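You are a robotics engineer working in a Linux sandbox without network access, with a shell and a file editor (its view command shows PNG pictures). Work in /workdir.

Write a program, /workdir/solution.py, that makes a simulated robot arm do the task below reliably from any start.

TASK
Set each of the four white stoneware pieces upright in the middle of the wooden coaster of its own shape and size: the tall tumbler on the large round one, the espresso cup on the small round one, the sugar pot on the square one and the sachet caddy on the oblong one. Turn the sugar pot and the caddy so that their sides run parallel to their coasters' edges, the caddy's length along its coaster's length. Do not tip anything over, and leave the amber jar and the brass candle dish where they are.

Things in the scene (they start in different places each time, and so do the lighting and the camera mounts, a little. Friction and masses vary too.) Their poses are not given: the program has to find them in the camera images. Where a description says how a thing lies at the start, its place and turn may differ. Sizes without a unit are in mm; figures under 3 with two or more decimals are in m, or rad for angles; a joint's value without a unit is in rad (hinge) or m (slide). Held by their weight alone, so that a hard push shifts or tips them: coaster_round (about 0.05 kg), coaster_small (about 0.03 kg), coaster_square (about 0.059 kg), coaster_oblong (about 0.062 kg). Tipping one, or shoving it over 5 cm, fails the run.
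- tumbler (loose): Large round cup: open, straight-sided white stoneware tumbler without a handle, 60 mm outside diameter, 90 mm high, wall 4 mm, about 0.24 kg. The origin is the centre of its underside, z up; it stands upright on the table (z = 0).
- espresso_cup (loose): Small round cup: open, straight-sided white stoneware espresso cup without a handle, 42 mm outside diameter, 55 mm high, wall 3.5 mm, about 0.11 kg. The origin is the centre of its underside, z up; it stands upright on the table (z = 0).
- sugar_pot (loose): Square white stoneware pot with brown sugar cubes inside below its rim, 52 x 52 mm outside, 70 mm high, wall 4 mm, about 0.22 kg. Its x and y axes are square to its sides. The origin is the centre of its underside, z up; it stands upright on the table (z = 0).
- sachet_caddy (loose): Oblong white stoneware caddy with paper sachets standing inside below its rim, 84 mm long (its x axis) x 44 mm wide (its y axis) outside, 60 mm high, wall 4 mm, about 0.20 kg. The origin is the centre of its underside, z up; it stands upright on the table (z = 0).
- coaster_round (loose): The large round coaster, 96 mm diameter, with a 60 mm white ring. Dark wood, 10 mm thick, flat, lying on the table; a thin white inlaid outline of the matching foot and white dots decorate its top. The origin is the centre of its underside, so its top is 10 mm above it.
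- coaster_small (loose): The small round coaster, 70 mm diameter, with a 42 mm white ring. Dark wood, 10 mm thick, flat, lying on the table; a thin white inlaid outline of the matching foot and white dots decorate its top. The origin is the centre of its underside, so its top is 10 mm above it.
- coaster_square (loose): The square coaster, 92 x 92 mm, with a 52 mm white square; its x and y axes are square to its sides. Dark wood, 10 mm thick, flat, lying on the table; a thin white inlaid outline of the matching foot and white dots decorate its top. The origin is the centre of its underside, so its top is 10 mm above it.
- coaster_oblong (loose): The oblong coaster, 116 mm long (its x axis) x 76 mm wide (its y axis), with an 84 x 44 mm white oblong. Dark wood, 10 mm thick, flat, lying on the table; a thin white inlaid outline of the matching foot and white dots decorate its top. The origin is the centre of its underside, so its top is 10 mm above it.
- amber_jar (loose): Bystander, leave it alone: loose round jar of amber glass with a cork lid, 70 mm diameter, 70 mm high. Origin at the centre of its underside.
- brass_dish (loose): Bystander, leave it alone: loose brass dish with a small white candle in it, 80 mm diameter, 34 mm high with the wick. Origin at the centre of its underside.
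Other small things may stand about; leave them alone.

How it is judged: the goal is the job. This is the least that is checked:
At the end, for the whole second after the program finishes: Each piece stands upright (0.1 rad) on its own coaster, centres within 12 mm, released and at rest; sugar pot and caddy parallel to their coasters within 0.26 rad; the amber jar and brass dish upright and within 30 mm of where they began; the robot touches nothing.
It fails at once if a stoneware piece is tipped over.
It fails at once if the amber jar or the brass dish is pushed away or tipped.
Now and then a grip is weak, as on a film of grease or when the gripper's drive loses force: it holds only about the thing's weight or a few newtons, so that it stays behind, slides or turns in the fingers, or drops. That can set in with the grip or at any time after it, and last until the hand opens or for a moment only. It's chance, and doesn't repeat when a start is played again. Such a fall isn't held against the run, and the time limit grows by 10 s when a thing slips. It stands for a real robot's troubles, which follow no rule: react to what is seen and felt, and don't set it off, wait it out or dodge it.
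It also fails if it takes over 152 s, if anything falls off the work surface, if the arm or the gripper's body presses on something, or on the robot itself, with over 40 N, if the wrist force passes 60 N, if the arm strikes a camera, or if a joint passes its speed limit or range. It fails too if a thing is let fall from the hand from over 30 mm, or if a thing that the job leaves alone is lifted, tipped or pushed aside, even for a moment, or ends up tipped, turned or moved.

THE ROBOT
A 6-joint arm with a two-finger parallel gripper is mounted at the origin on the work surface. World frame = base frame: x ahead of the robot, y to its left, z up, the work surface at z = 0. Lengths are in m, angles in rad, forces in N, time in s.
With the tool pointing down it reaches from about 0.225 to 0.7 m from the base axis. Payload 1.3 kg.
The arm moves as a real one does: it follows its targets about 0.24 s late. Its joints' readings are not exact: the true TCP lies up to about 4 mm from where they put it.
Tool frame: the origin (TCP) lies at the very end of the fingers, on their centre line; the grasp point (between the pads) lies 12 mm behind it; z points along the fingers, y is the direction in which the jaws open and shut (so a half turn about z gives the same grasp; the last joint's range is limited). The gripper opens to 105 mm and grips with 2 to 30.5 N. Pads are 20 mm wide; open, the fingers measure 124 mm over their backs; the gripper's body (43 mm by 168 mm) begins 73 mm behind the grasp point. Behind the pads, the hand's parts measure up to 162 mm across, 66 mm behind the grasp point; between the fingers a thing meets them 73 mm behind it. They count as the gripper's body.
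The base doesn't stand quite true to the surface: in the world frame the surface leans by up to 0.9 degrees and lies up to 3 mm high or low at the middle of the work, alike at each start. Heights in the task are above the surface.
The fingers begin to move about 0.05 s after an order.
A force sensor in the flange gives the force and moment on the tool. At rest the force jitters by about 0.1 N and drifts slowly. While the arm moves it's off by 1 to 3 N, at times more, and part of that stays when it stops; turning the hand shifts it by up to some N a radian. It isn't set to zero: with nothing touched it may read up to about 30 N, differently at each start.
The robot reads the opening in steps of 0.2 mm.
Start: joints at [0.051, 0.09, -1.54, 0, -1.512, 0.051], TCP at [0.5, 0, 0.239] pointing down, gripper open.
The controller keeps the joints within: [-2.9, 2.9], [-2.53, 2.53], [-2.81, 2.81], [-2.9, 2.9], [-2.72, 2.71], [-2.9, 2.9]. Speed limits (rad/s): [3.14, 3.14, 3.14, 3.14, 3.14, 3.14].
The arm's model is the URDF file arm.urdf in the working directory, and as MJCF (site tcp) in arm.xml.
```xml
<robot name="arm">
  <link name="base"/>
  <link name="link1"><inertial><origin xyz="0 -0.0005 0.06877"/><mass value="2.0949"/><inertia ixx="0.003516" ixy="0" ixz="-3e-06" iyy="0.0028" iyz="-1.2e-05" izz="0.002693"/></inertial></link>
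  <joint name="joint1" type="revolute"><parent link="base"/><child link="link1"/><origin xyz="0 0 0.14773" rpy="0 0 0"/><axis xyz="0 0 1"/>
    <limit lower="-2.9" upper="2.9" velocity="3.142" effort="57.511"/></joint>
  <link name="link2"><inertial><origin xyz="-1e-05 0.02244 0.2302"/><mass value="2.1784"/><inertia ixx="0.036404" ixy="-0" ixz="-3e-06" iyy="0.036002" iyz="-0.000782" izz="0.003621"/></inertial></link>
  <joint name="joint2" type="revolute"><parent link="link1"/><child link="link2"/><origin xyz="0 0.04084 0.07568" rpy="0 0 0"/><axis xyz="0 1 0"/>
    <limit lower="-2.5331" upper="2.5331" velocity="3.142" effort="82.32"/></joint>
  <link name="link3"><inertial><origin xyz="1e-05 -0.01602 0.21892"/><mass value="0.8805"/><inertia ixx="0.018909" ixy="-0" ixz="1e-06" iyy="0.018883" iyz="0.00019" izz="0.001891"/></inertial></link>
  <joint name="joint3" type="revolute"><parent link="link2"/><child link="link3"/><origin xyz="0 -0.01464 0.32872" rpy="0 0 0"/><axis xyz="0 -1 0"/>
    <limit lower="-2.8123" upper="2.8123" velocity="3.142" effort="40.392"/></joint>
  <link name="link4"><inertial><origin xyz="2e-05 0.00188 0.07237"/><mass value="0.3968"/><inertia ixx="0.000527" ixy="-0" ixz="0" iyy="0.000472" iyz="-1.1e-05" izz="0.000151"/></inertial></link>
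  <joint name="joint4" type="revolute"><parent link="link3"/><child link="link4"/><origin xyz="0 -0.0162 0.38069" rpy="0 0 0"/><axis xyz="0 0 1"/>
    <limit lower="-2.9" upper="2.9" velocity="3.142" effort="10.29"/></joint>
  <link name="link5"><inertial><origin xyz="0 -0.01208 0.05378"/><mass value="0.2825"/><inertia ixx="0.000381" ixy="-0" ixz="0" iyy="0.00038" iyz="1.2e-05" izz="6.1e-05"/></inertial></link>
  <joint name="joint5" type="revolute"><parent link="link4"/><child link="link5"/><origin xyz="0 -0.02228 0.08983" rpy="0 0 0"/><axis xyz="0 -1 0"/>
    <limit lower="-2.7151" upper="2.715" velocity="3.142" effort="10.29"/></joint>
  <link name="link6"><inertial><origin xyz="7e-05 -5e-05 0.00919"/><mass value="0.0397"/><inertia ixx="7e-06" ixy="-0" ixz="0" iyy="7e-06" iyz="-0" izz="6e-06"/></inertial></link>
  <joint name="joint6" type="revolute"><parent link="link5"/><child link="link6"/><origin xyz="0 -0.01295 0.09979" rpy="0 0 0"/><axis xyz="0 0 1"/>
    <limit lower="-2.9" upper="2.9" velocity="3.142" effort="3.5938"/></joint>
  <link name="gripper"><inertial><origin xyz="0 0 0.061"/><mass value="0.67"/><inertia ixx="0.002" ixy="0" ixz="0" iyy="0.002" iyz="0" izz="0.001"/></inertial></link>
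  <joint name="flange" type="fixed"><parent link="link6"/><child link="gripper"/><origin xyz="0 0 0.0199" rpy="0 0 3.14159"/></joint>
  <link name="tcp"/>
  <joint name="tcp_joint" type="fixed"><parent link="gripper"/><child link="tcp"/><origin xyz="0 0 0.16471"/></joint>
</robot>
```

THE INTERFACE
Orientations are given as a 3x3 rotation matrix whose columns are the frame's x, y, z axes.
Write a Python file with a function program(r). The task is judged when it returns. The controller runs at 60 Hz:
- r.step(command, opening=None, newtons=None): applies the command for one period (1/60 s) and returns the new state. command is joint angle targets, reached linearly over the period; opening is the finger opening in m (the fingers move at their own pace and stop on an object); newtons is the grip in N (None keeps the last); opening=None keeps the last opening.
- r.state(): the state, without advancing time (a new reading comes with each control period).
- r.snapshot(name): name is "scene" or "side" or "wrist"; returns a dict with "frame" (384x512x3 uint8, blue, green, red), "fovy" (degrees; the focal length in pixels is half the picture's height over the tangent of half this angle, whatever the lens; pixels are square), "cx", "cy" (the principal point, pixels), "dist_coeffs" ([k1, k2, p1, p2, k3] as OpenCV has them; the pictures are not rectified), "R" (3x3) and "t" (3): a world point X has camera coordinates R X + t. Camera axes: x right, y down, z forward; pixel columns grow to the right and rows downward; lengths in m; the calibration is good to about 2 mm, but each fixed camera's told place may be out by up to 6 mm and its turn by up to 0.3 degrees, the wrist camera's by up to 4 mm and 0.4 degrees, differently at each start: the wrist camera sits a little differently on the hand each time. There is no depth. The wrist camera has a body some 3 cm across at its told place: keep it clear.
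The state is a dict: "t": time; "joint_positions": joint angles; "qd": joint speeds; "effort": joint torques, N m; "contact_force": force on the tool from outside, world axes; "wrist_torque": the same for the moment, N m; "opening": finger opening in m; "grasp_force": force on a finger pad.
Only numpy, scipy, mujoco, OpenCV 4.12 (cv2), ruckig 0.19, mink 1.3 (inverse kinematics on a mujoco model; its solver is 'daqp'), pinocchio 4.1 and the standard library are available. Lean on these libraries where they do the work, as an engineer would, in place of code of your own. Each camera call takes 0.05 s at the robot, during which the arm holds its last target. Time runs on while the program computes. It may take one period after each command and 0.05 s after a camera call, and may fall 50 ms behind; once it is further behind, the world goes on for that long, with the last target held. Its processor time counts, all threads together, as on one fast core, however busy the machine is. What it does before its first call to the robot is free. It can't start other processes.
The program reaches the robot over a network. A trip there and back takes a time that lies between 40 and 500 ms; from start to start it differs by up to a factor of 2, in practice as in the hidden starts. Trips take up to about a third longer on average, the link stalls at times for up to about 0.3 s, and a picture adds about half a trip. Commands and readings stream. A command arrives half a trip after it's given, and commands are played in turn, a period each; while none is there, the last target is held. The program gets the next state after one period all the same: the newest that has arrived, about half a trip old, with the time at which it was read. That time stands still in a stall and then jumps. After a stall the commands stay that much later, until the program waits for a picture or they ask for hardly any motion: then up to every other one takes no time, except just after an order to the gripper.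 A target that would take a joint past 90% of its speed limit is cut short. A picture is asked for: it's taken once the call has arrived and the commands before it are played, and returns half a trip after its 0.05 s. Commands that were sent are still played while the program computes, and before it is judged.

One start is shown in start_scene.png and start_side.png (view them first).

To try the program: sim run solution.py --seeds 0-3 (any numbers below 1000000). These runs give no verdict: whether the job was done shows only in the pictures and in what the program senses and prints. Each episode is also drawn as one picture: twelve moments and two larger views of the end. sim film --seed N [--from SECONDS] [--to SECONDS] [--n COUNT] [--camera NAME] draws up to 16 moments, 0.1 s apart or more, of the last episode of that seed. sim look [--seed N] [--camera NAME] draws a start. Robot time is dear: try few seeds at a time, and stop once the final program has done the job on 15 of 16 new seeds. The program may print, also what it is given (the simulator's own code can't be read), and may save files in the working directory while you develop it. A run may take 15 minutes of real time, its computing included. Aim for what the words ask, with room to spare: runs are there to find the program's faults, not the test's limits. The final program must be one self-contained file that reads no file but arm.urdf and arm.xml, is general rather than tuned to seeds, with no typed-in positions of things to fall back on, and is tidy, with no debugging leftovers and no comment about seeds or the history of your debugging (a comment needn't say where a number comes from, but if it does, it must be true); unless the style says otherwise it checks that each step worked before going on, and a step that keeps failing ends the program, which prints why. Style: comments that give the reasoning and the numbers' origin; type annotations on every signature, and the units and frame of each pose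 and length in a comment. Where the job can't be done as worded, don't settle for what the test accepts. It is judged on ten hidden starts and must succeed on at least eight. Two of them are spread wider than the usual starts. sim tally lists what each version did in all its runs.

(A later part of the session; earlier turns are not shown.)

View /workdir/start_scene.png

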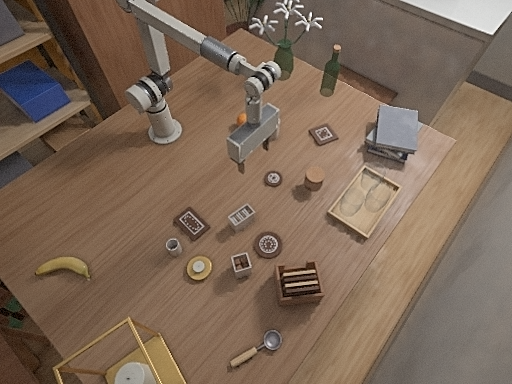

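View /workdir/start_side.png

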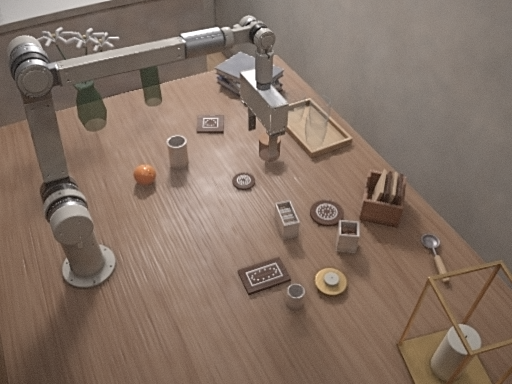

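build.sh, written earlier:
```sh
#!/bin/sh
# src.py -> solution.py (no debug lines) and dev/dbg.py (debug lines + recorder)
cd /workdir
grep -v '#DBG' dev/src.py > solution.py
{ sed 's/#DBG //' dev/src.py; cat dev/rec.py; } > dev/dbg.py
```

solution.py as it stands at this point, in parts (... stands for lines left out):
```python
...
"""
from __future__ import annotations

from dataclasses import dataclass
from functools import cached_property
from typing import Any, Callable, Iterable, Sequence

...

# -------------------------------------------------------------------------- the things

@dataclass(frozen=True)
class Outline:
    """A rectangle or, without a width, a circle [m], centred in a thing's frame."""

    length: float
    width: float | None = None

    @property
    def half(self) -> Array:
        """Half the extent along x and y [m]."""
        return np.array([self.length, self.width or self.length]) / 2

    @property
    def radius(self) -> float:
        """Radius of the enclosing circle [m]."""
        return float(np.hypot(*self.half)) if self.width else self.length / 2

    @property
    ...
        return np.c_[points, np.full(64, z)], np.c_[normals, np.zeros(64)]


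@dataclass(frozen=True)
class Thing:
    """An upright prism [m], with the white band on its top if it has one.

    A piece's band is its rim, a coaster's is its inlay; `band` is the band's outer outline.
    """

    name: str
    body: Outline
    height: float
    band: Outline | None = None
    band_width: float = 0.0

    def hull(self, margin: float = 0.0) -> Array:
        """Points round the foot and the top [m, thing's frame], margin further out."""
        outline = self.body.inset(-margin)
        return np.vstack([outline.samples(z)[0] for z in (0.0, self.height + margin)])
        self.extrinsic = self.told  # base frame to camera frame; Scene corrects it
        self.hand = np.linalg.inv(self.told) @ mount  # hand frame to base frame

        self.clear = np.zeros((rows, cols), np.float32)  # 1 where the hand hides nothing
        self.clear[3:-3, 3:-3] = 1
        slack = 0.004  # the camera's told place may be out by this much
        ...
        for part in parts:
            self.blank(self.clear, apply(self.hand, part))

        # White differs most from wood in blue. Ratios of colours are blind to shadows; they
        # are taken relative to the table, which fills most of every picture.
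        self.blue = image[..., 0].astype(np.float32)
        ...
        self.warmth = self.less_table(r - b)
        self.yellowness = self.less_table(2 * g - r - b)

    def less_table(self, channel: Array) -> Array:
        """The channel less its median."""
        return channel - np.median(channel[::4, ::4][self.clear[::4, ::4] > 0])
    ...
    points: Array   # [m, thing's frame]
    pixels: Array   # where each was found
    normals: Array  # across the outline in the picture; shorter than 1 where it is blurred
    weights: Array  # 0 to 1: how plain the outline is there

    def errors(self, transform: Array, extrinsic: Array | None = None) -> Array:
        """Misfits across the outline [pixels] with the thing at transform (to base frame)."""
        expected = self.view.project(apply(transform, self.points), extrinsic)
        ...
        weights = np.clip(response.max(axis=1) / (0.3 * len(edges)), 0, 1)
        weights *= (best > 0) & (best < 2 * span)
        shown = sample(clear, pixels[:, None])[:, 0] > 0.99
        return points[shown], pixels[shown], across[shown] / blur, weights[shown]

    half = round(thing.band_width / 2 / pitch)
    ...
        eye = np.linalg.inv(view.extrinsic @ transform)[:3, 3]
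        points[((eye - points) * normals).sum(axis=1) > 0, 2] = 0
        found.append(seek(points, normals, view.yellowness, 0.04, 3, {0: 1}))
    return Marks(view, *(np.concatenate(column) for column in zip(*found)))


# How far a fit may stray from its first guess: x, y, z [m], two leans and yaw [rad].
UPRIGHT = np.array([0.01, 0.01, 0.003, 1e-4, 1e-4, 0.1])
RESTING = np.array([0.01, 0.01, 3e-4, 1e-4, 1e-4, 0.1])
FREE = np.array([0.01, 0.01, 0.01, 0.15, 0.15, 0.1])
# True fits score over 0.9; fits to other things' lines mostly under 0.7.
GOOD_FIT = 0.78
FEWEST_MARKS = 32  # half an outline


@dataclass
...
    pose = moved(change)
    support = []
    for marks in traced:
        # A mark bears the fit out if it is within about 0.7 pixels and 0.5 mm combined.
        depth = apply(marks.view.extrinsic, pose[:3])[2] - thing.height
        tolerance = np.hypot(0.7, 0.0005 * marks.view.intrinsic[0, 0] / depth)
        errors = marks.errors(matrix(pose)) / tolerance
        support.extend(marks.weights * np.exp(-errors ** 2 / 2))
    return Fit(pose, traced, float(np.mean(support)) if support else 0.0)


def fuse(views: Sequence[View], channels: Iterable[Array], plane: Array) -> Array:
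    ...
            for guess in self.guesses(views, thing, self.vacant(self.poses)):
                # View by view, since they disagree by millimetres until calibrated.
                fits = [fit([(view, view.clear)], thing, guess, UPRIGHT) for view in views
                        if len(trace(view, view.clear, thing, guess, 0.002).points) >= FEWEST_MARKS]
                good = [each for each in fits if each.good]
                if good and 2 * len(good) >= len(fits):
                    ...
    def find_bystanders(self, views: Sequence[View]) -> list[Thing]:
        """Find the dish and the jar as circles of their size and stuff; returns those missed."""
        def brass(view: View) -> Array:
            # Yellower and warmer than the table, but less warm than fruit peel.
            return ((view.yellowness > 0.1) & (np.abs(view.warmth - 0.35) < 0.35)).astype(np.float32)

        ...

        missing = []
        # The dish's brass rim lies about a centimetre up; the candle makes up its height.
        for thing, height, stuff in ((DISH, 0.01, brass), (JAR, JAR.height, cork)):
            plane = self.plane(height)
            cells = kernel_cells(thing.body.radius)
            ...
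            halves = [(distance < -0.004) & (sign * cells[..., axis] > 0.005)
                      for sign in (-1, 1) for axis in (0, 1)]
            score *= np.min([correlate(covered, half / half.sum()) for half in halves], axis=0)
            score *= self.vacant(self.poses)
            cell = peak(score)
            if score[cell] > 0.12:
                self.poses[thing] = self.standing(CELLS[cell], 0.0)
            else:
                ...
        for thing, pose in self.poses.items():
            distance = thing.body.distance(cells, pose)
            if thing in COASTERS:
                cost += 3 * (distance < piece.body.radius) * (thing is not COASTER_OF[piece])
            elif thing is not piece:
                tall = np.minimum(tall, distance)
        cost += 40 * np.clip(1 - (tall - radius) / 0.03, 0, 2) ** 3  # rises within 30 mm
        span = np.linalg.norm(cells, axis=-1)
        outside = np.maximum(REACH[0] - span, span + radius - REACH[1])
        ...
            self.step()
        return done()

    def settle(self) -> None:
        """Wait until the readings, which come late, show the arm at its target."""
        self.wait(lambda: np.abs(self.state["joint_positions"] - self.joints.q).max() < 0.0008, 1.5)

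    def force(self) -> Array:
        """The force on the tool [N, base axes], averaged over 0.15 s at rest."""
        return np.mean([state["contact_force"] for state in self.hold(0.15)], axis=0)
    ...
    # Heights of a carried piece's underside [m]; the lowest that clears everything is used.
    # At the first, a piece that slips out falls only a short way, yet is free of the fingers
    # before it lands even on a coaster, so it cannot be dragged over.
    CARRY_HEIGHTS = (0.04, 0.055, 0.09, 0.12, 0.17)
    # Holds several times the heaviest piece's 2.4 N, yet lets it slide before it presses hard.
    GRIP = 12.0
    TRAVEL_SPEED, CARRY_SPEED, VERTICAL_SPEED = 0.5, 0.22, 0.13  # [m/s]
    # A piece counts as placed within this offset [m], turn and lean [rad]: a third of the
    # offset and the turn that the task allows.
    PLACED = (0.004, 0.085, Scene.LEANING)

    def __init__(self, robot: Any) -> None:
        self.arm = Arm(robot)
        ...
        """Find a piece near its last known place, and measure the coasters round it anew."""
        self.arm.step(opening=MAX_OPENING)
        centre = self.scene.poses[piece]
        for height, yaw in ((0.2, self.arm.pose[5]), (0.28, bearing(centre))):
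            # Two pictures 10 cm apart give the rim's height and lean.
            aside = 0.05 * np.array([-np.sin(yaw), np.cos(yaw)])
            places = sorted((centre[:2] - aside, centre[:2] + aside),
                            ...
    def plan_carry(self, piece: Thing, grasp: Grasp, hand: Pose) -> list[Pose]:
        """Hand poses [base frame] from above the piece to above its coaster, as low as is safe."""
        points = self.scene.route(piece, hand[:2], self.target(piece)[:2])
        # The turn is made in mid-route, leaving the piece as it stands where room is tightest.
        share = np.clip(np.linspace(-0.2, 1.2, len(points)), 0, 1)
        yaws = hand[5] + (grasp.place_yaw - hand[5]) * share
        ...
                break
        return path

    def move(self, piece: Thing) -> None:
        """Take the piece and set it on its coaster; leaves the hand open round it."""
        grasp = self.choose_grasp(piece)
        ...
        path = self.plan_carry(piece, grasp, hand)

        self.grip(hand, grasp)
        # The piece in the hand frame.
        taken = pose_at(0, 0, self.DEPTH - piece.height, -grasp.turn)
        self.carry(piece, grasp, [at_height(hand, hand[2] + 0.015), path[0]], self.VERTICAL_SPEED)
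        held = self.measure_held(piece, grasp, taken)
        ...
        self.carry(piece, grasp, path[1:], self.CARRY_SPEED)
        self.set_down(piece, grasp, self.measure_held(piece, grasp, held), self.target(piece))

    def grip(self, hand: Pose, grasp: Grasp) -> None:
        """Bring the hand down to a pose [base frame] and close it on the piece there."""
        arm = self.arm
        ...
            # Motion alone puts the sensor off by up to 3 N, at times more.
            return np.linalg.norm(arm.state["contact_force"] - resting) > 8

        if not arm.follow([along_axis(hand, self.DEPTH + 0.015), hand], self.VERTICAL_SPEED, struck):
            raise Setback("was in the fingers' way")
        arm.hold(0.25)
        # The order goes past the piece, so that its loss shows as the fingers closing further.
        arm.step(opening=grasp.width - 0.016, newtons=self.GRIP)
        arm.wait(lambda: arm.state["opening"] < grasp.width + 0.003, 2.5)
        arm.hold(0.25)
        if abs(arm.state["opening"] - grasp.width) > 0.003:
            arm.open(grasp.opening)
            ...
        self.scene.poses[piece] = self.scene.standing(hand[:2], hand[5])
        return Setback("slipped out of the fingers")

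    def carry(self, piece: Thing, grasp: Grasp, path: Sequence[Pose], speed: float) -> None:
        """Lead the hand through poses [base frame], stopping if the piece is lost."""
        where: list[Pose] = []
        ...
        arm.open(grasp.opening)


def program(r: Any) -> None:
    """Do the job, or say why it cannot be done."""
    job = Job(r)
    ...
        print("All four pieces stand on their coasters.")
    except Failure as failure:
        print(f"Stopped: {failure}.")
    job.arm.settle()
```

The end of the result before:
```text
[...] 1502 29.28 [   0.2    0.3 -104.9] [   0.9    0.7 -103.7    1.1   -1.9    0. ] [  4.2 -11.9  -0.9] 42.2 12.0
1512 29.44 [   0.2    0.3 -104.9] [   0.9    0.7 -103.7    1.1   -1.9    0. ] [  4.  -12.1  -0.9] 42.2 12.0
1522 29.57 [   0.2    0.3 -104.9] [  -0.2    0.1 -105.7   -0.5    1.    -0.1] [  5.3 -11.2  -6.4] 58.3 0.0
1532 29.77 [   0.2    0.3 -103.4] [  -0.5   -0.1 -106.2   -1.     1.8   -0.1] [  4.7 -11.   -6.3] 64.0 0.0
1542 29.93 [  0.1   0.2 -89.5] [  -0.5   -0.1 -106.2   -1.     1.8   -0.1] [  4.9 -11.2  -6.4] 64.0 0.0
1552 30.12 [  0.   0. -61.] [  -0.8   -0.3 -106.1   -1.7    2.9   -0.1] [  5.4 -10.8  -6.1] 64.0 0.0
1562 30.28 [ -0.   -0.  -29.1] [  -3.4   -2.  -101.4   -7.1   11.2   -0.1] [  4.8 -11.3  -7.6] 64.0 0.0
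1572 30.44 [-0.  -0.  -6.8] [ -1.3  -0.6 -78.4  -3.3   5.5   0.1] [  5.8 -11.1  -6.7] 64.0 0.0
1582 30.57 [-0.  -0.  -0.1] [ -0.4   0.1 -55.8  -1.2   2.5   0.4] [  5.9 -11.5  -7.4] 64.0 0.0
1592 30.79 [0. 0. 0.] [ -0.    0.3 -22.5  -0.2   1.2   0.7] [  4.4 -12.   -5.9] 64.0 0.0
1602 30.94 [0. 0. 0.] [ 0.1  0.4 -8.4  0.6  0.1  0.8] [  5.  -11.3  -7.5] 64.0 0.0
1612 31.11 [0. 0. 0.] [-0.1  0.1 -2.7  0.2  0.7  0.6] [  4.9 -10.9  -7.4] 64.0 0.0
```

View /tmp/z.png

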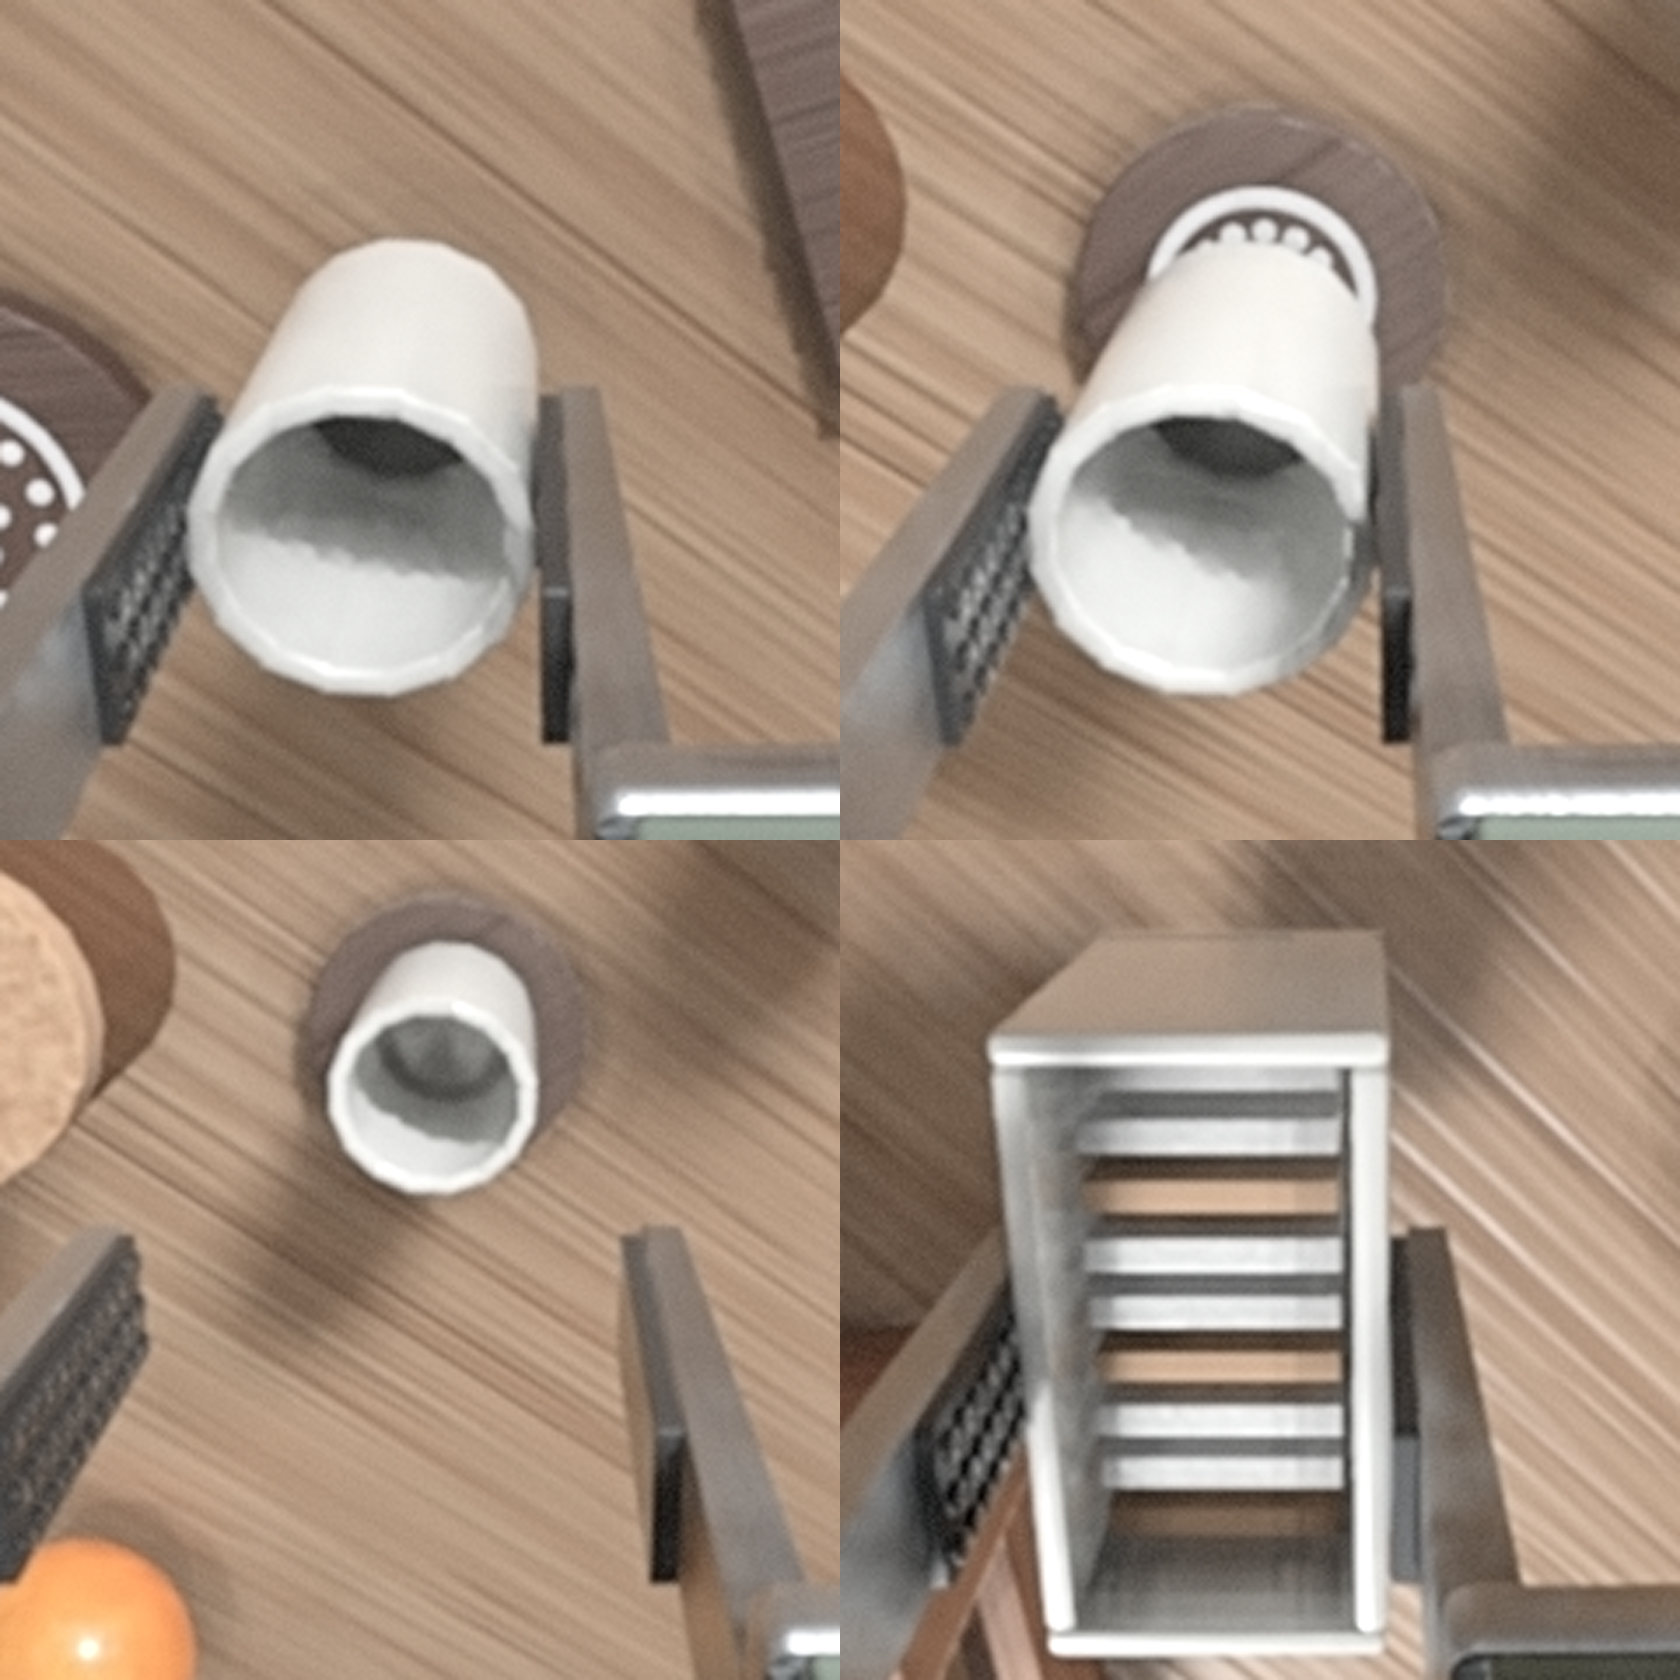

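```bash
cd /workdir; python - <<'E'
s=open('dev/src.py').read()
def rep(a,b):
    global s
    assert s.count(a)==1,(s.count(a),a); s=s.replace(a,b)
def between(a,b,new):
    global s
    i=s.index(a); j=s.index(b,i); s=s[:i]+new+s[j:]
rep('''    weights: Array  # 0 to 1: how plain the outline is there
''','''    weights: Array  # 0 to 1: how plain the outline is there
    on_band: Array  # True for the white band, False for the silhouette
''')
between('''        return points[shown], pixels[shown]''','''    return Marks(view, *''','''        on_band = np.full(shown.sum(), len(edges) == 2)
        return points[shown], pixels[shown], across[shown] / blur, weights[shown], on_band

    half = round(thing.band_width / 2 / pitch)
    centre_line = thing.band.inset(thing.band_width / 2).samples(thing.height, 0.85)
    band = seek(*centre_line, view.blue, 40, 1, {-half: 1, half: -1})
    # The silhouette tells a piece's lean, and still shows a coaster whose inlay is covered.
    # Where the side faces the camera it runs along the foot, elsewhere along the top.
    points, normals = thing.body.samples(thing.height, 0.85)
    eye = np.linalg.inv(view.extrinsic @ transform)[:3, 3]
    points[((eye - points) * normals).sum(axis=1) > 0, 2] = 0
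    # The table is yellower than a coaster and warmer than stoneware.
    channel, contrast = (view.yellowness, 0.04) if thing in COASTERS else (view.warmth, 0.1)
    silhouette = seek(points, normals, channel, contrast, 3, {0: 1})
''')
rep("for column in zip(*found)","for column in zip(band, silhouette)")
between('''@dataclass
class Fit:''','''def fit(''','''@dataclass
class Fit:
    """A thing's pose [base frame] and the marks it was fitted to."""

    pose: Pose
    marks: list[Marks]
    count: int      # how many marks it is judged by
    quality: float  # the share of those that bear it out

    @property
    def good(self) -> bool:
        """Whether the thing was really seen."""
        return self.quality > GOOD_FIT and self.count >= FEWEST_MARKS


''')
rep('''    return Fit(pose, traced, float(np.mean(support)) if support else 0.0)
''','''    # The band is the surer sign, so it alone judges the fit unless it is covered.
    on_band = np.concatenate([marks.on_band for marks in traced])
    if thing in PIECES or on_band.sum() >= FEWEST_MARKS:
        support = np.array(support)[on_band]
    return Fit(pose, traced, len(support), float(np.sum(support)) / max(len(support), 1))
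''')
rep("0.0005 * marks.view","0.0007 * marks.view"); rep("0.7 pixels and 0.5 mm","0.5 pixels and 0.7 mm"); rep("np.hypot(0.7, 0.0007","np.hypot(0.5, 0.0007")
rep("if len(trace(view, view.clear, thing, guess, 0.002).points) >= FEWEST_MARKS]","if trace(view, view.clear, thing, guess, 0.002).on_band.sum() >= FEWEST_MARKS]")
between('''            # Yellower and warmer than''','''
        def cork''','''            # Much less blue than the table, yet neither redder (fruit) nor greener (bottles).
            neutral = np.abs(view.warmth - view.yellowness) < 0.25
            return ((view.yellowness > 0.1) & neutral).astype(np.float32)
''')
open('dev/src.py','w').write(s)
E
sh dev/build.sh; python dev/t6.py data/r17042241.pkl data/r17041890.pkl;  python dev/t4.py 'data/[dr]*.pkl' 2>&1| grep -E 'brass|amber|data|^\['
```

View /tmp/f.png

```text
brass dish [0.4 0.2] 0.4304484425321484 0.35 [0.2 0.6]
amber jar [0.7 0.2] 0.509167092932906 0.2 [0.7 0.1]
[ 5.1  4.4  0.8  4.6 -7.4 -1.9] [ 0.   0.   1.8  7.8 -2.9  0. ] last q [0.57, 0.53, -1.19, 0.0, -1.41, 0.85]
espresso cup look free: rim shift [-1.1 -0.1 -0.9] [-1.2  5.6  0.4] 0.98
  held rim [-0.2  1.4  0.1] [ 1.3 -0.3  2. ] 0.69 64 opening 0.040920000000000005
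  held rim [-0.2  1.2  0.6] [ 11.5 -21.5   1.2] 0.72 64 opening 0.040920000000000005
  coaster from held view [-0.7 -0.2 -0. ] 0.97 60 hand [ 0.3  0.8 71.6]
  piece final [ 0.9 -0.3 10. ] 0.97 64
  coaster final [-1.2 -0.  -0. ] 0.93 45
sachet caddy look free: rim shift [-0.4 -1.1  2.1] [ 6.4 -3.8 -4.8] 0.99
  held rim [ 0.2  1.  -6.9] [-5.5  6.6  5.3] 0.86 46 opening 0.043896000000000004
  held rim [ 1.   1.1 -8.3] [ 49.  -83.  -10.5] 0.78 52 opening 0.043896000000000004
  coaster from held view [ 0.3 -1.5  0. ] 0.92 28 hand [-0.4  1.2 76.6]
  piece final [ 3.3  2.  10.3] 0.94 64
  coaster final [-0.6 -0.4  0. ] 0.77 45
sugar pot look free: rim shift [ 1.9 -1.5  2.3] [19.1 -0.7 -3.1] 0.98
  held rim [2.  1.  2.1] [-8.3  2.7  6.8] 0.79 64 opening 0.05208
  held rim [0.9 1.1 0.3] [-0.3 28.5  1.9] 0.83 64 opening 0.05208
  coaster from held view [-0.4 -1.2  0. ] 0.95 47 hand [-0.4  1.4 86.6]
  piece final [ 0.7 -0.  10.2] 0.96 64
  coaster final [-0.3 -0.5  0. ] 0.96 49
tumbler look free: rim shift [-1.4  0.7  1.1] [-5.3  5.2 -0.2] 0.96
  held rim [-0.   1.2 -0.1] [ 0.4  5.5 -1.9] 0.78 59 opening 0.058776
  held rim [0.5 1.4 0.5] [-12.8   5.7  -2.5] 0.79 58 opening 0.058776
  coaster from held view [ 0.1 -1.5  0. ] 0.97 60 hand [ -1.4   0.8 107.2]
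  piece final [ 0.8  0.3 10.1] 0.97 64
  coaster final [ 0.4 -1.3  0. ] 0.96 40
brass dish [ 0.6 -0. ] 0.37166143008729846 0.15 [ 0.5 -0.6]
amber jar [0.4 0.4] 0.549875329817011 0.23 [0.3 0.4]
[ 0.4  2.2  2.2  1.7 -3.4 -1.3] [ 0.   0.   2.2  8.2 -4.7  0. ] last q [0.94, 0.05, -1.92, 0.01, -1.16, 2.9]
espresso cup look free: rim shift [-1.1  1.   0.4] [-9.5 -6.6 -0. ] 0.97
  held rim [-0.2  0.7  0.1] [-14.2  12.7  -1.6] 0.92 61 opening 0.04216
  held rim [-0.4  0.7  0.1] [-21.7   8.2  -1.2] 0.79 62 opening 0.04216
  coaster from held view [-1.1 -0.2  0. ] 0.97 59 hand [-0.  -0.7 71.2]
  piece final [ 2.7 -0.7 10.1] 0.97 64
  coaster final [-1.1  0.   0. ] 0.95 46
brass dish [ 0.327 -0.246] 0.34684177000917615 0.17 [ 0.555 -0.588]
amber jar [0.48  0.183] 0.48177401825417665 0.09 [0.288 0.216]
data/d5917424.pkl [] 0.19 3.67
[ 4.48    0.9424 -0.3457  0.0449 -4.1349 -1.1283] [ 0.      0.      2.1638  7.4515 -4.5264  0.    ]
brass dish [0.687 0.027] 0.4393343443612501 0.23 [0.114 0.6  ]
amber jar [0.639 0.186] 0.40185747441632197 0.18 [0.642 0.114]
data/d5920035.pkl [] 0.14 3.19
[ 0.8066  0.5642  0.8842 -0.9922  1.4579 -2.366 ] [ 0.      0.      2.0168  8.4662 -4.1925  0.    ]
brass dish [ 0.42 -0.18] 0.4372140324905611 0.25 [ 0.54  -0.588]
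amber jar [ 0.645 -0.129] 0.5201810812090857 0.13 [ 0.75  -0.135]
data/d5920215.pkl [] 0.12 3.78
[ 4.3202 -1.7546  2.0763  4.5989 -3.0194  4.0486] [ 0.      0.      2.2529  7.3341 -2.4513  0.    ]
brass dish [0.564 0.345] 0.4083839811959618 0.39 [0.171 0.633]
amber jar [0.405 0.354] 0.4267647085994338 0.15 [0.432 0.276]
data/d5921177.pkl [] 0.13 4.45
[ 1.5634  2.4048  0.7606  3.0802 -0.2899  4.9763] [ 0.      0.      1.2713  8.9491 -4.1991  0.    ]
brass dish [ 0.624 -0.012] 0.37084365876697617 0.15 [ 0.54  -0.585]
amber jar [0.396 0.357] 0.5490030069144392 0.23 [0.315 0.354]
data/r17041890.pkl [] 0.23 3.52
[ 0.4102  2.1889  2.2655  1.6627 -3.42   -1.2698] [ 0.      0.      2.2727  8.2214 -4.6475  0.    ]
brass dish [0.42  0.156] 0.430503652345169 0.35 [0.168 0.639]
amber jar [0.66  0.189] 0.509055648259692 0.2 [0.663 0.12 ]
data/r17042241.pkl [] 0.6 4.0
[ 5.0776  4.3613  0.8272  4.6406 -7.383  -1.9339] [ 0.      0.      1.8253  7.8344 -2.9364  0.    ]
```

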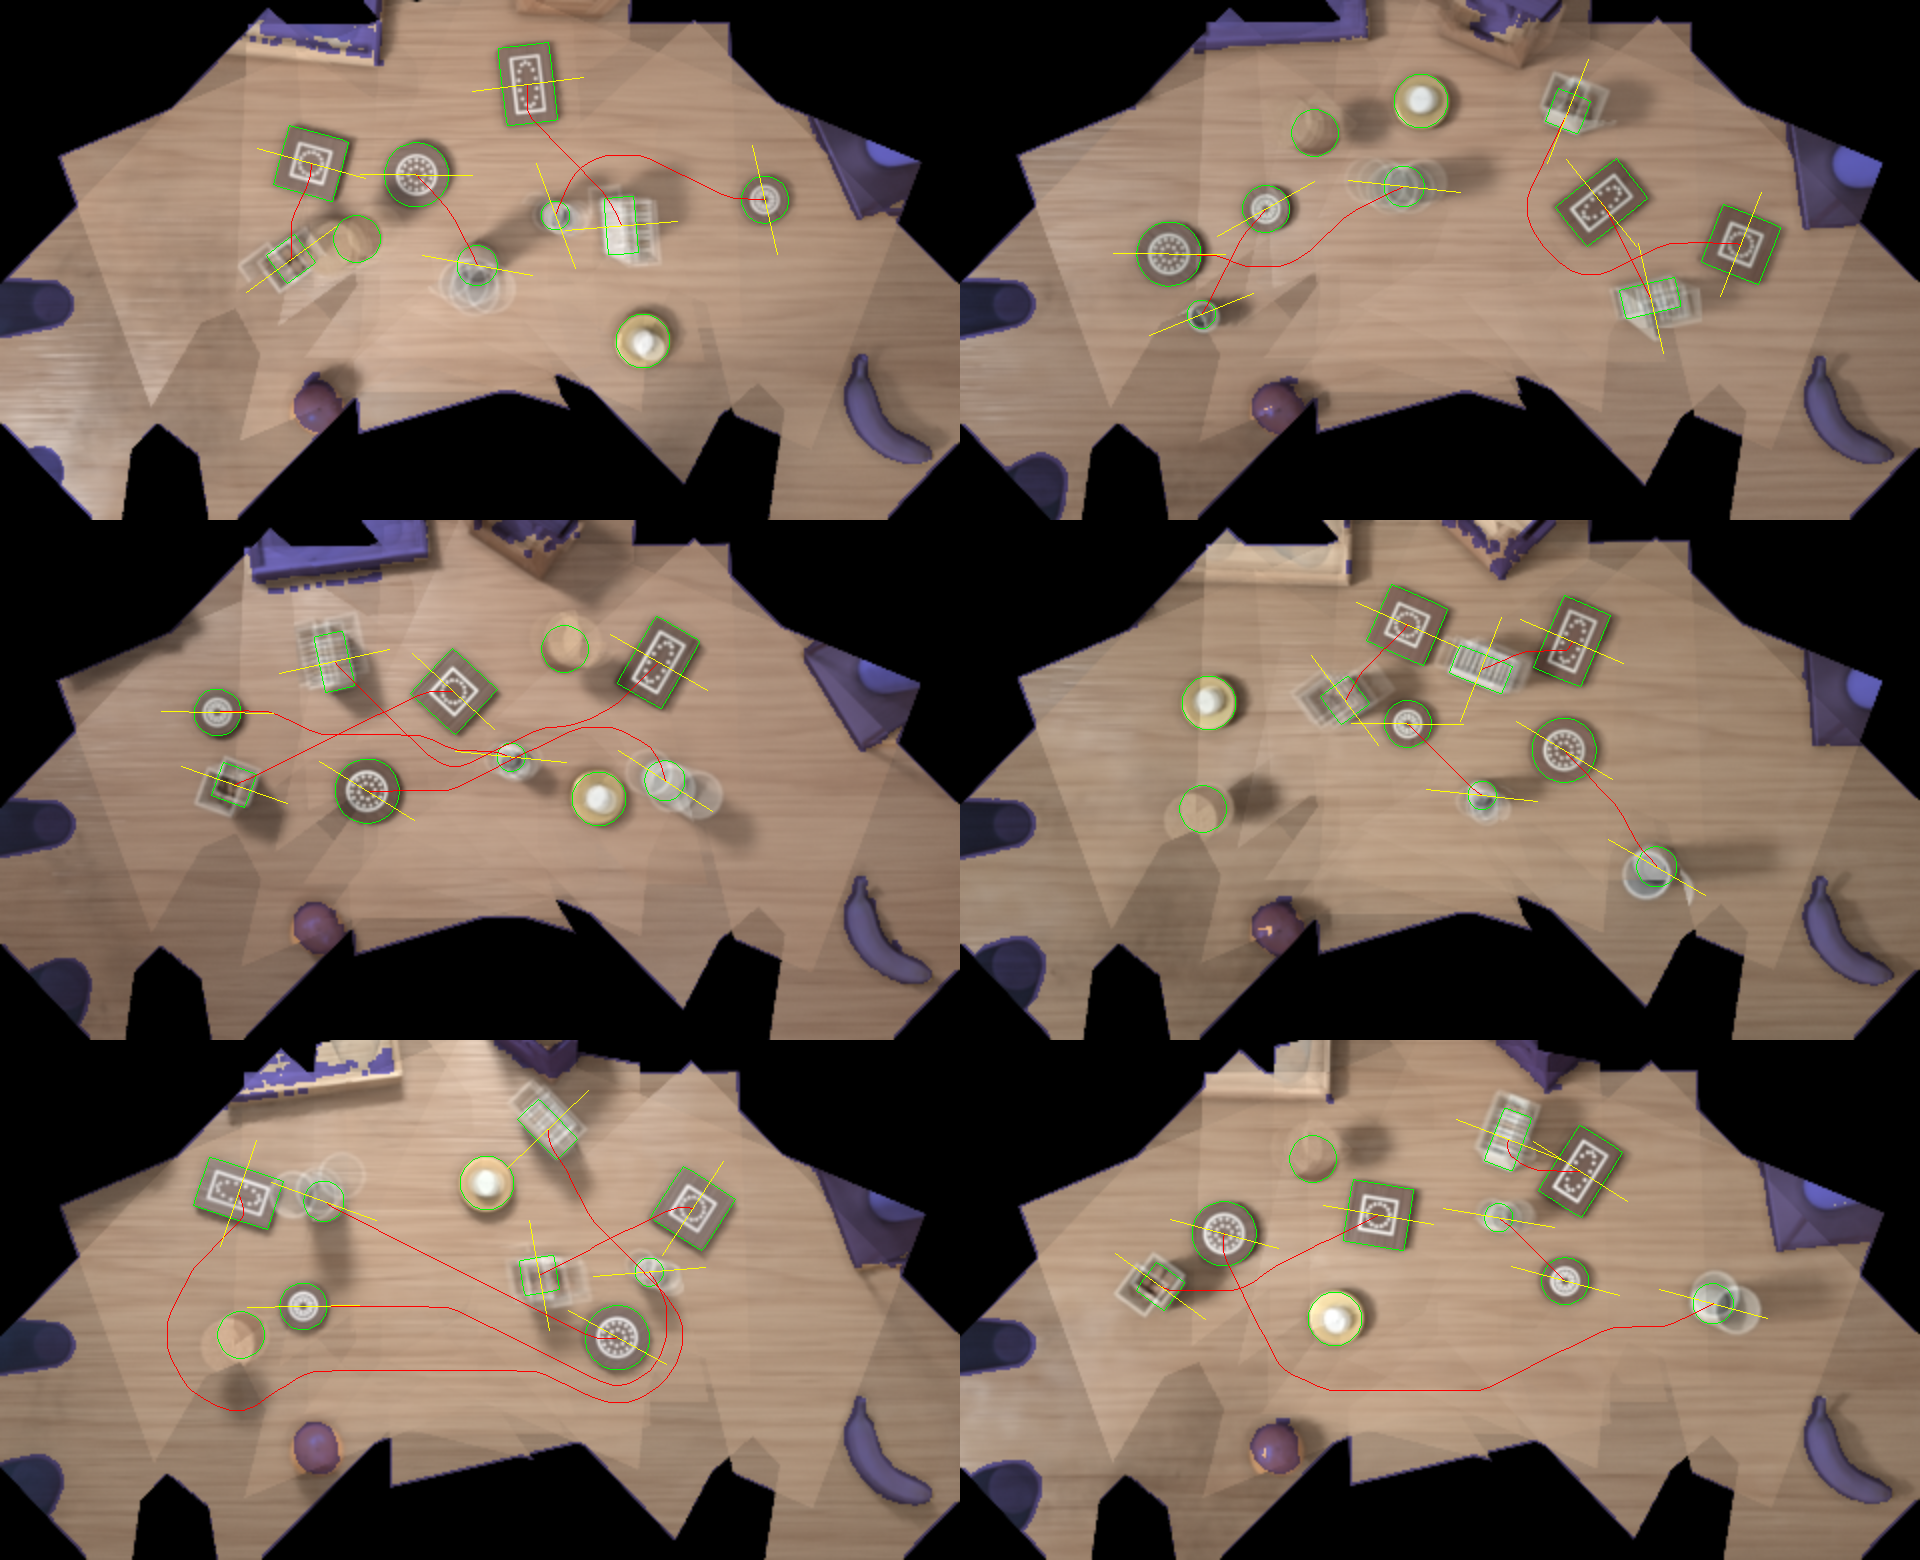

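```bash
cd /workdir; cat > dev/ed.py <<'E'
s=open('/workdir/dev/src.py').read()
def rep(a,b):
    global s
    assert s.count(a)==1,(s.count(a),a); s=s.replace(a,b)
def between(a,b,new):
    global s
    assert s.count(a)==1,(s.count(a),a); i=s.index(a); j=s.index(b,i); s=s[:i]+new+s[j:]
def save(): open('/workdir/dev/src.py','w').write(s)
E
python - <<'E'
import sys; sys.path.insert(0,'dev')
from ed import *
rep("from dataclasses import dataclass\n","from copy import copy\nfrom dataclasses import dataclass\n")
between('''        self.clear = np.zeros((rows, cols)''','''        # White differs most''','''        self.size = rows, cols
        self.clear = self.outside_hand(opening)

''')
rep('''    def less_table(self''','''    def outside_hand(self, opening: float) -> Array:
        """A mask that is 1 where a hand with this opening [m] hides nothing."""
        mask = np.zeros(self.size, np.float32)
        mask[3:-3, 3:-3] = 1
        slack = 0.004  # the camera's told place may be out by this much
        inner, outer = opening / 2 - slack, opening / 2 + FINGER_THICKNESS + slack
        parts = [lattice((-BODY_HALF_X, BODY_HALF_X), (-0.1, 0.1), (BODY_Z, 0.1))]
        for side in (-1, 1):
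            parts.append(lattice((-FINGER_HALF_WIDTH - slack, FINGER_HALF_WIDTH + slack),
                                 (side * inner, side * outer), (-slack, BODY_Z)))
            parts.append(lattice((-BODY_HALF_X, BODY_HALF_X), (side * inner, side * 0.1),
                                 (CARRIAGE_Z - slack, BODY_Z)))
        for part in parts:
            self.blank(mask, apply(self.hand, part))
        return mask

    def from_hand(self) -> View:
        """The same picture, with the hand frame standing in for the base frame."""
        view = copy(self)
        view.extrinsic, view.hand = self.extrinsic @ self.hand, np.eye(4)
        return view

    def less_table(self''')
rep('''FREE = np.array([0.01, 0.01, 0.01, 0.15, 0.15, 0.1])
''','''FREE = np.array([0.01, 0.01, 0.01, 0.15, 0.15, 0.1])
# Between the pads [hand frame] a piece can slide along them, and swing about y only.
SLIDING = np.array([0.01, 0.003, 0.01, 1e-4, 1e-4, 0.002])
SWINGING = np.array([0.01, 0.003, 0.01, 1e-4, 0.2, 0.002])
''')
rep("FEWEST_MARKS = 32  # half an outline","HALF_OUTLINE = 32  # marks")
rep("self.count >= FEWEST_MARKS","self.count >= 0.75 * HALF_OUTLINE")
rep("on_band.sum() >= FEWEST_MARKS:","on_band.sum() >= HALF_OUTLINE:")
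rep("on_band.sum() >= FEWEST_MARKS]","on_band.sum() >= HALF_OUTLINE]")
between('''            # Much less blue than''','''        def cork''','''            # Yellower and warmer than the table, which sets it apart from green glass.
            return ((view.yellowness > 0.1) & (view.warmth > 0)).astype(np.float32)

        def wax(view: View) -> Array:
            return (view.warmth < -0.12).astype(np.float32)

''')
rep("for thing, height, stuff in ((DISH, 0.01, brass), (JAR, JAR.height, cork)):","for thing, height, stuff, core in ((DISH, 0.01, brass, wax), (JAR, JAR.height, cork, cork)):")
rep('''            score *= self.vacant(self.poses)
''','''            middle = distance < 0.01 - thing.body.radius
            score *= correlate(fuse(views, map(core, views), plane), middle / middle.sum())
            score *= self.vacant(self.poses)
''')
rep("if score[cell] > 0.12:","if score[cell] > 0.08:")
rep("cost += 3 * (distance","cost += 2 * (distance")
rep("cost += 40 * np.clip(1 - (tall - radius) / 0.03, 0, 2) ** 3  # rises within 30 mm","cost += 40 * np.clip(1 - (tall - radius) / 0.025, 0, 2) ** 3  # rises within 25 mm")
between('''    def settle(self)''','''    def force(self)''','''    def arrived(self) -> bool:
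        """Whether the readings, which come late, show the arm within about 0.5 mm of its target."""
        return np.abs(self.state["joint_positions"] - self.joints.q).max() < 0.001

''')
rep("job.arm.settle()","job.arm.wait(job.arm.arrived, 1.5)")
rep("CARRY_HEIGHTS = (0.04, 0.055, 0.09, 0.12, 0.17)","CARRY_HEIGHTS = (0.042, 0.07, 0.105, 0.135, 0.185)")
rep('''    TRAVEL_SPEED, CARRY_SPEED, VERTICAL_SPEED = 0.5, 0.22, 0.13  # [m/s]
''','''    TRAVEL_SPEED, CARRY_SPEED, VERTICAL_SPEED = 0.5, 0.22, 0.13  # [m/s]
    # Stopping takes up to 0.9 s from a touch, which at this speed [m/s] is 13 mm: about 35 N
    # if the piece has just fallen out and the fingers come down on its rim.
    LOWERING_SPEED = 0.015
''')
rep('''        for height, yaw in ((0.2, self.arm.pose[5]), (0.28, bearing(centre))):
''','''        twist = np.clip(self.arm.pose[5] - bearing(self.arm.pose), -2.2, 2.2)
        for height, yaw in ((0.2, bearing(centre) + twist), (0.28, bearing(centre))):
''')
between('''        # The turn is made in mid-route''','''    def move(self''','''        # The last joint turns in mid-route, not at the ends where room is tightest. Its angle,
        # not the yaw, is what runs evenly, so that a detour cannot take it past its limit.
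        bearings = np.arctan2(points[:, 1], points[:, 0])
        first, last = hand[5] - bearings[0], grasp.place_yaw - bearings[-1]
        yaws = bearings + first + (last - first) * np.clip(np.linspace(-0.2, 1.2, len(points)), 0, 1)
        # The foot is taken 18 mm lower than it hangs, in case the piece slides in the fingers.
        foot = apply(matrix(self.nominal_hold(piece, grasp)), piece.body.samples(-0.018)[0])
        backs = grasp.width / 2 + FINGER_THICKNESS
        load = np.vstack([foot, lattice((-FINGER_HALF_WIDTH, FINGER_HALF_WIDTH), (-backs, backs), [0])])
        for height in self.CARRY_HEIGHTS:
            path = [self.scene.standing(xy, yaw, height + piece.height - self.DEPTH)
                    for xy, yaw in zip(points, yaws)]
            swept = np.array([apply(matrix(pose), load) for pose in path])
            if self.scene.clearance(swept, piece).min() > 0.01:
                break
        return path

    def nominal_hold(self, piece: Thing, grasp: Grasp) -> Pose:
        """The piece's pose in the hand frame if it has not slipped."""
        return pose_at(0, 0, self.DEPTH - piece.height, -grasp.turn)

''')
between('''        # The piece in the hand frame.
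''','''    def grip(self''','''        # Straight up, then upright if the piece leant, at the lowest carrying height first.
        lowest = self.CARRY_HEIGHTS[0] + piece.height - self.DEPTH
        lifted = self.scene.standing(hand[:2], yaw, lowest)
        self.carry(piece, grasp, [at_height(hand, hand[2] + 0.015), lifted], self.VERTICAL_SPEED)
        nominal = self.nominal_hold(piece, grasp)
        held = self.measure_held(piece, grasp, self.look(), nominal)
        slid = np.linalg.norm((held - nominal)[:3]) > 0.01
        weak = self.arm.state["grasp_force"] < self.GRIP / 2
        if (slid or weak) and self.scene.lean(start) < Scene.LEANING:
            # A fresh grip is safer, and here the piece is known to stand well.
            self.set_down(piece, grasp, held, start)
            raise Setback("was held weakly and put back")

        if path[0][2] > lifted[2] + 0.001:
            self.carry(piece, grasp, path[:1], self.VERTICAL_SPEED)
        self.carry(piece, grasp, path[1:], self.CARRY_SPEED)
        above = self.scene.standing(path[-1][:2], path[-1][5], lowest)
        if path[-1][2] > above[2] + 0.001:
            self.arm.hold(Arm.SETTLING)
            self.carry(piece, grasp, [above], self.VERTICAL_SPEED)
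        # Piece and coaster in one picture: the arm's and the camera's errors drop out.
        view = self.look()
        held = self.measure_held(piece, grasp, view, held)
        self.scene.poses[piece] = vector(view.hand @ matrix(held), 0.0)
        self.scene.refit([view], COASTER_OF[piece])
        self.set_down(piece, grasp, held, self.target(piece))

''')
between('''        if not arm.follow([along_axis(hand, self.DEPTH + 0.015)''','''        # The order goes past''','''        if arm.follow([along_axis(hand, self.DEPTH + 0.015), hand], self.VERTICAL_SPEED, struck):
            arm.wait(lambda: arm.arrived() or struck(), 1.2)
        if struck() or np.linalg.norm(arm.pose[:3] - hand[:3]) > 0.001:
            raise Setback("was in the fingers' way")
''')
rep("        arm.hold(0.25)\n        if abs(arm.state","        arm.hold(0.2)\n        if abs(arm.state")
between('''    def carry(self''','''def program(''','''    def carry(self, piece: Thing, grasp: Grasp, path: Sequence[Pose], speed: float,
              enough: Callable[[], bool] = lambda: False) -> None:
        """Lead the hand through poses [base frame] until enough(), or the piece is lost."""
        where: list[Pose] = []

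        def alarm() -> bool:
            if self.lost(grasp):
                where.append(self.arm.reading())
            return bool(where) or enough()

        self.arm.follow(path, speed, alarm)
        if where:
            raise self.note_loss(piece, where[0])

    def measure_held(self, piece: Thing, grasp: Grasp, view: View, expected: Pose) -> Pose:
        """The piece's pose in the hand frame, from a view taken just now."""
        if self.lost(grasp):
            raise self.note_loss(piece, self.arm.pose)
        # The camera looks in between the fingers, so they do not hide what they hold.
        sights = [(view.from_hand(), view.outside_hand(grasp.width + 0.02))]
        upright = np.r_[expected[:3], 0, 0, expected[5]]
        best = max((fit(sights, piece, along_axis(upright, -slide), SLIDING)
                    for slide in (0, 0.008, 0.016)), key=lambda each: each.quality)
        # Shadows on the rim can feign a lean of 0.1 rad; a true one that small rights itself.
        swung = fit(sights, piece, best.pose, SWINGING)
        #DBG print("held", piece.name, round(best.quality, 2), best.count, np.round((best.pose - self.nominal_hold(piece, grasp))[:3] * 1000, 1), "swung", round(swung.quality, 2), swung.pose[4].round(3), "force", round(self.arm.state["grasp_force"], 1))
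        if abs(swung.pose[4]) > 0.15 and swung.quality > best.quality:
            best = swung
        # The fingers feel the piece, so a fair fit will do. Failing that, set_down() still
        # feels for the ground and the result is checked.
        return best.pose if best.quality > 0.55 else expected

    def set_down(self, piece: Thing, grasp: Grasp, held: Pose, goal: Pose) -> None:
        """Stand the piece (at held in the hand frame) at goal [base frame] and let go of it."""
        arm = self.arm
        yaw = arm.pose[5] + held[5]
        goal = np.r_[goal[:5], yaw + wrap(goal[5] - yaw, piece.body.period)]
        hand = vector(matrix(goal) @ np.linalg.inv(matrix(held)), arm.pose[5])
        hanging = arm.force()[2]

        def support() -> float:
            """The upward force [N] that has come on the hand."""
            return arm.state["contact_force"][2] - hanging

        # Centre the piece first, then go down to just short of where it should touch.
        centred = at_height(hand, max(arm.pose[2] - 0.006, hand[2] + 0.002))
        self.carry(piece, grasp, [centred, along_axis(hand, 0.001)], self.LOWERING_SPEED,
                   lambda: support() > 4)
        # The readings come too late to end a steady descent gently, so go on in small steps.
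        for _ in range(8):
            arm.wait(lambda: arm.arrived() or support() > 3, 1.0)
            borne = arm.force()[2] - hanging
            #DBG print("  support", round(borne, 2), round((arm.pose[2] - hand[2]) * 1000, 1), arm.state["t"])
            if self.lost(grasp):
                raise self.note_loss(piece, arm.pose)
            if borne > 1.5:
                break
            self.carry(piece, grasp, [along_axis(arm.pose, -0.0012)], self.LOWERING_SPEED)
        else:
            # Two cameras' worth of error cannot add up to this, so the grip is too weak to feel by.
            print(f"no support felt under the {piece.name}; it is let go below its place")
        self.scene.poses[piece] = goal
        arm.open(grasp.opening)


''')
rep("# Two cameras' worth of error cannot add up to this, so the grip is too weak to feel by.","# The hand is now 7 mm too low, so the piece stands and slides in a weak grip.")
rep('''print(f"no support felt under the {piece.name}; it is let go below its place")''','''print(f"{arm.state['t']:.1f} s: the {piece.name} is let go without its support being felt")''')
save()
E
sh dev/build.sh; python dev/t4.py 'data/[dr]*.pkl' 2>&1| grep -E 'brass|amber|data|height'
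```

```text
brass dish [ 0.327 -0.246] 0.29819299383939224 0.01 [ 0.309 -0.27 ]
amber jar [0.48  0.183] 0.4193798284528392 0.07 [0.291 0.216]
data/d5917424.pkl [] 0.08 1.85
espresso cup [ 0.     -1.2157 -1.3469] height 0.042 len 0.37 0.02 0.05
sachet caddy [0.     0.0826 0.1194] height 0.042 len 0.26 0.0 0.05
sugar pot [ 0.      0.6348 -0.271 ] height 0.042 len 0.15 0.0 0.05
tumbler [ 0.     -0.1762 -0.0175] height 0.042 len 0.17 0.02 0.05
brass dish [0.687 0.027] 0.3783835006413469 0.0 [ 0.69  -0.003]
amber jar [0.639 0.186] 0.3253818144884901 0.15 [0.642 0.114]
data/d5920035.pkl [] 0.08 1.58
espresso cup [0.     0.3893 0.504 ] height 0.042 len 0.19 0.02 0.05
sachet caddy [ 0.     -1.3488 -0.8962] height 0.042 len 0.16 0.0 0.05
sugar pot [ 0.     -1.9463 -1.9489] height 0.042 len 0.53 0.0 0.06
tumbler [ 0.    -0.101 -0.01 ] height 0.042 len 0.39 0.02 0.05
brass dish [ 0.42 -0.18] 0.3783458899123141 0.0 [ 0.609 -0.597]
amber jar [ 0.642 -0.126] 0.33162348352649873 0.1 [0.408 0.312]
data/d5920215.pkl [] 0.06 1.61
espresso cup [ 0.     -0.1012 -0.0185] height 0.042 len 0.45 0.02 0.06
sachet caddy [ 0.      0.2111 -0.5255] height 0.042 len 0.59 0.0 0.06
sugar pot [ 0.     -0.3449 -0.7468] height 0.042 len 0.36 0.0 0.05
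tumbler [ 0.     -0.5796 -0.5486] height 0.042 len 0.5 0.02 0.06
brass dish [0.564 0.345] 0.34516656018473457 0.0 [0.582 0.321]
amber jar [0.405 0.354] 0.3099615485627772 0.12 [0.432 0.276]
data/d5921177.pkl [] 0.06 1.84
espresso cup [ 0.     -0.1128 -0.014 ] height 0.042 len 0.15 0.02 0.05
sachet caddy [ 0.      1.1885 -0.4004] height 0.042 len 0.15 0.0 0.05
sugar pot [ 0.     -0.9356 -0.4156] height 0.042 len 0.15 0.0 0.05
tumbler [ 0.     -0.5218 -0.5424] height 0.042 len 0.23 0.02 0.05
brass dish [ 0.624 -0.012] 0.3531844158694968 0.0 [0.228 0.249]
amber jar [0.396 0.357] 0.41659825611333523 0.15 [0.312 0.354]
data/r17041890.pkl [] 0.14 1.63
espresso cup [0.     0.0778 0.0224] height 0.042 len 0.55 0.02 0.06
sachet caddy [ 0.     -2.3737 -1.8896] height 0.042 len 1.54 0.0 0.07
sugar pot [ 0.     -1.3978 -2.1452] height 0.042 len 0.25 0.0 0.05
tumbler [ 0.     -0.3475 -0.5061] height 0.042 len 0.49 0.02 0.05
brass dish [0.42  0.156] 0.36247382789136634 0.01 [0.438 0.132]
amber jar [0.66  0.189] 0.42138848577414073 0.14 [0.663 0.12 ]
data/r17042241.pkl [] 0.31 1.78
espresso cup [ 0.     -0.1735 -0.2616] height 0.042 len 0.14 0.02 0.05
sachet caddy [ 0.     -0.3617 -0.5666] height 0.042 len 0.14 0.0 0.05
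sugar pot [ 0.     -0.6376 -0.1647] height 0.042 len 0.36 0.0 0.06
tumbler [ 0.     -0.2633 -0.2627] height 0.042 len 0.9 0.02 0.06
```

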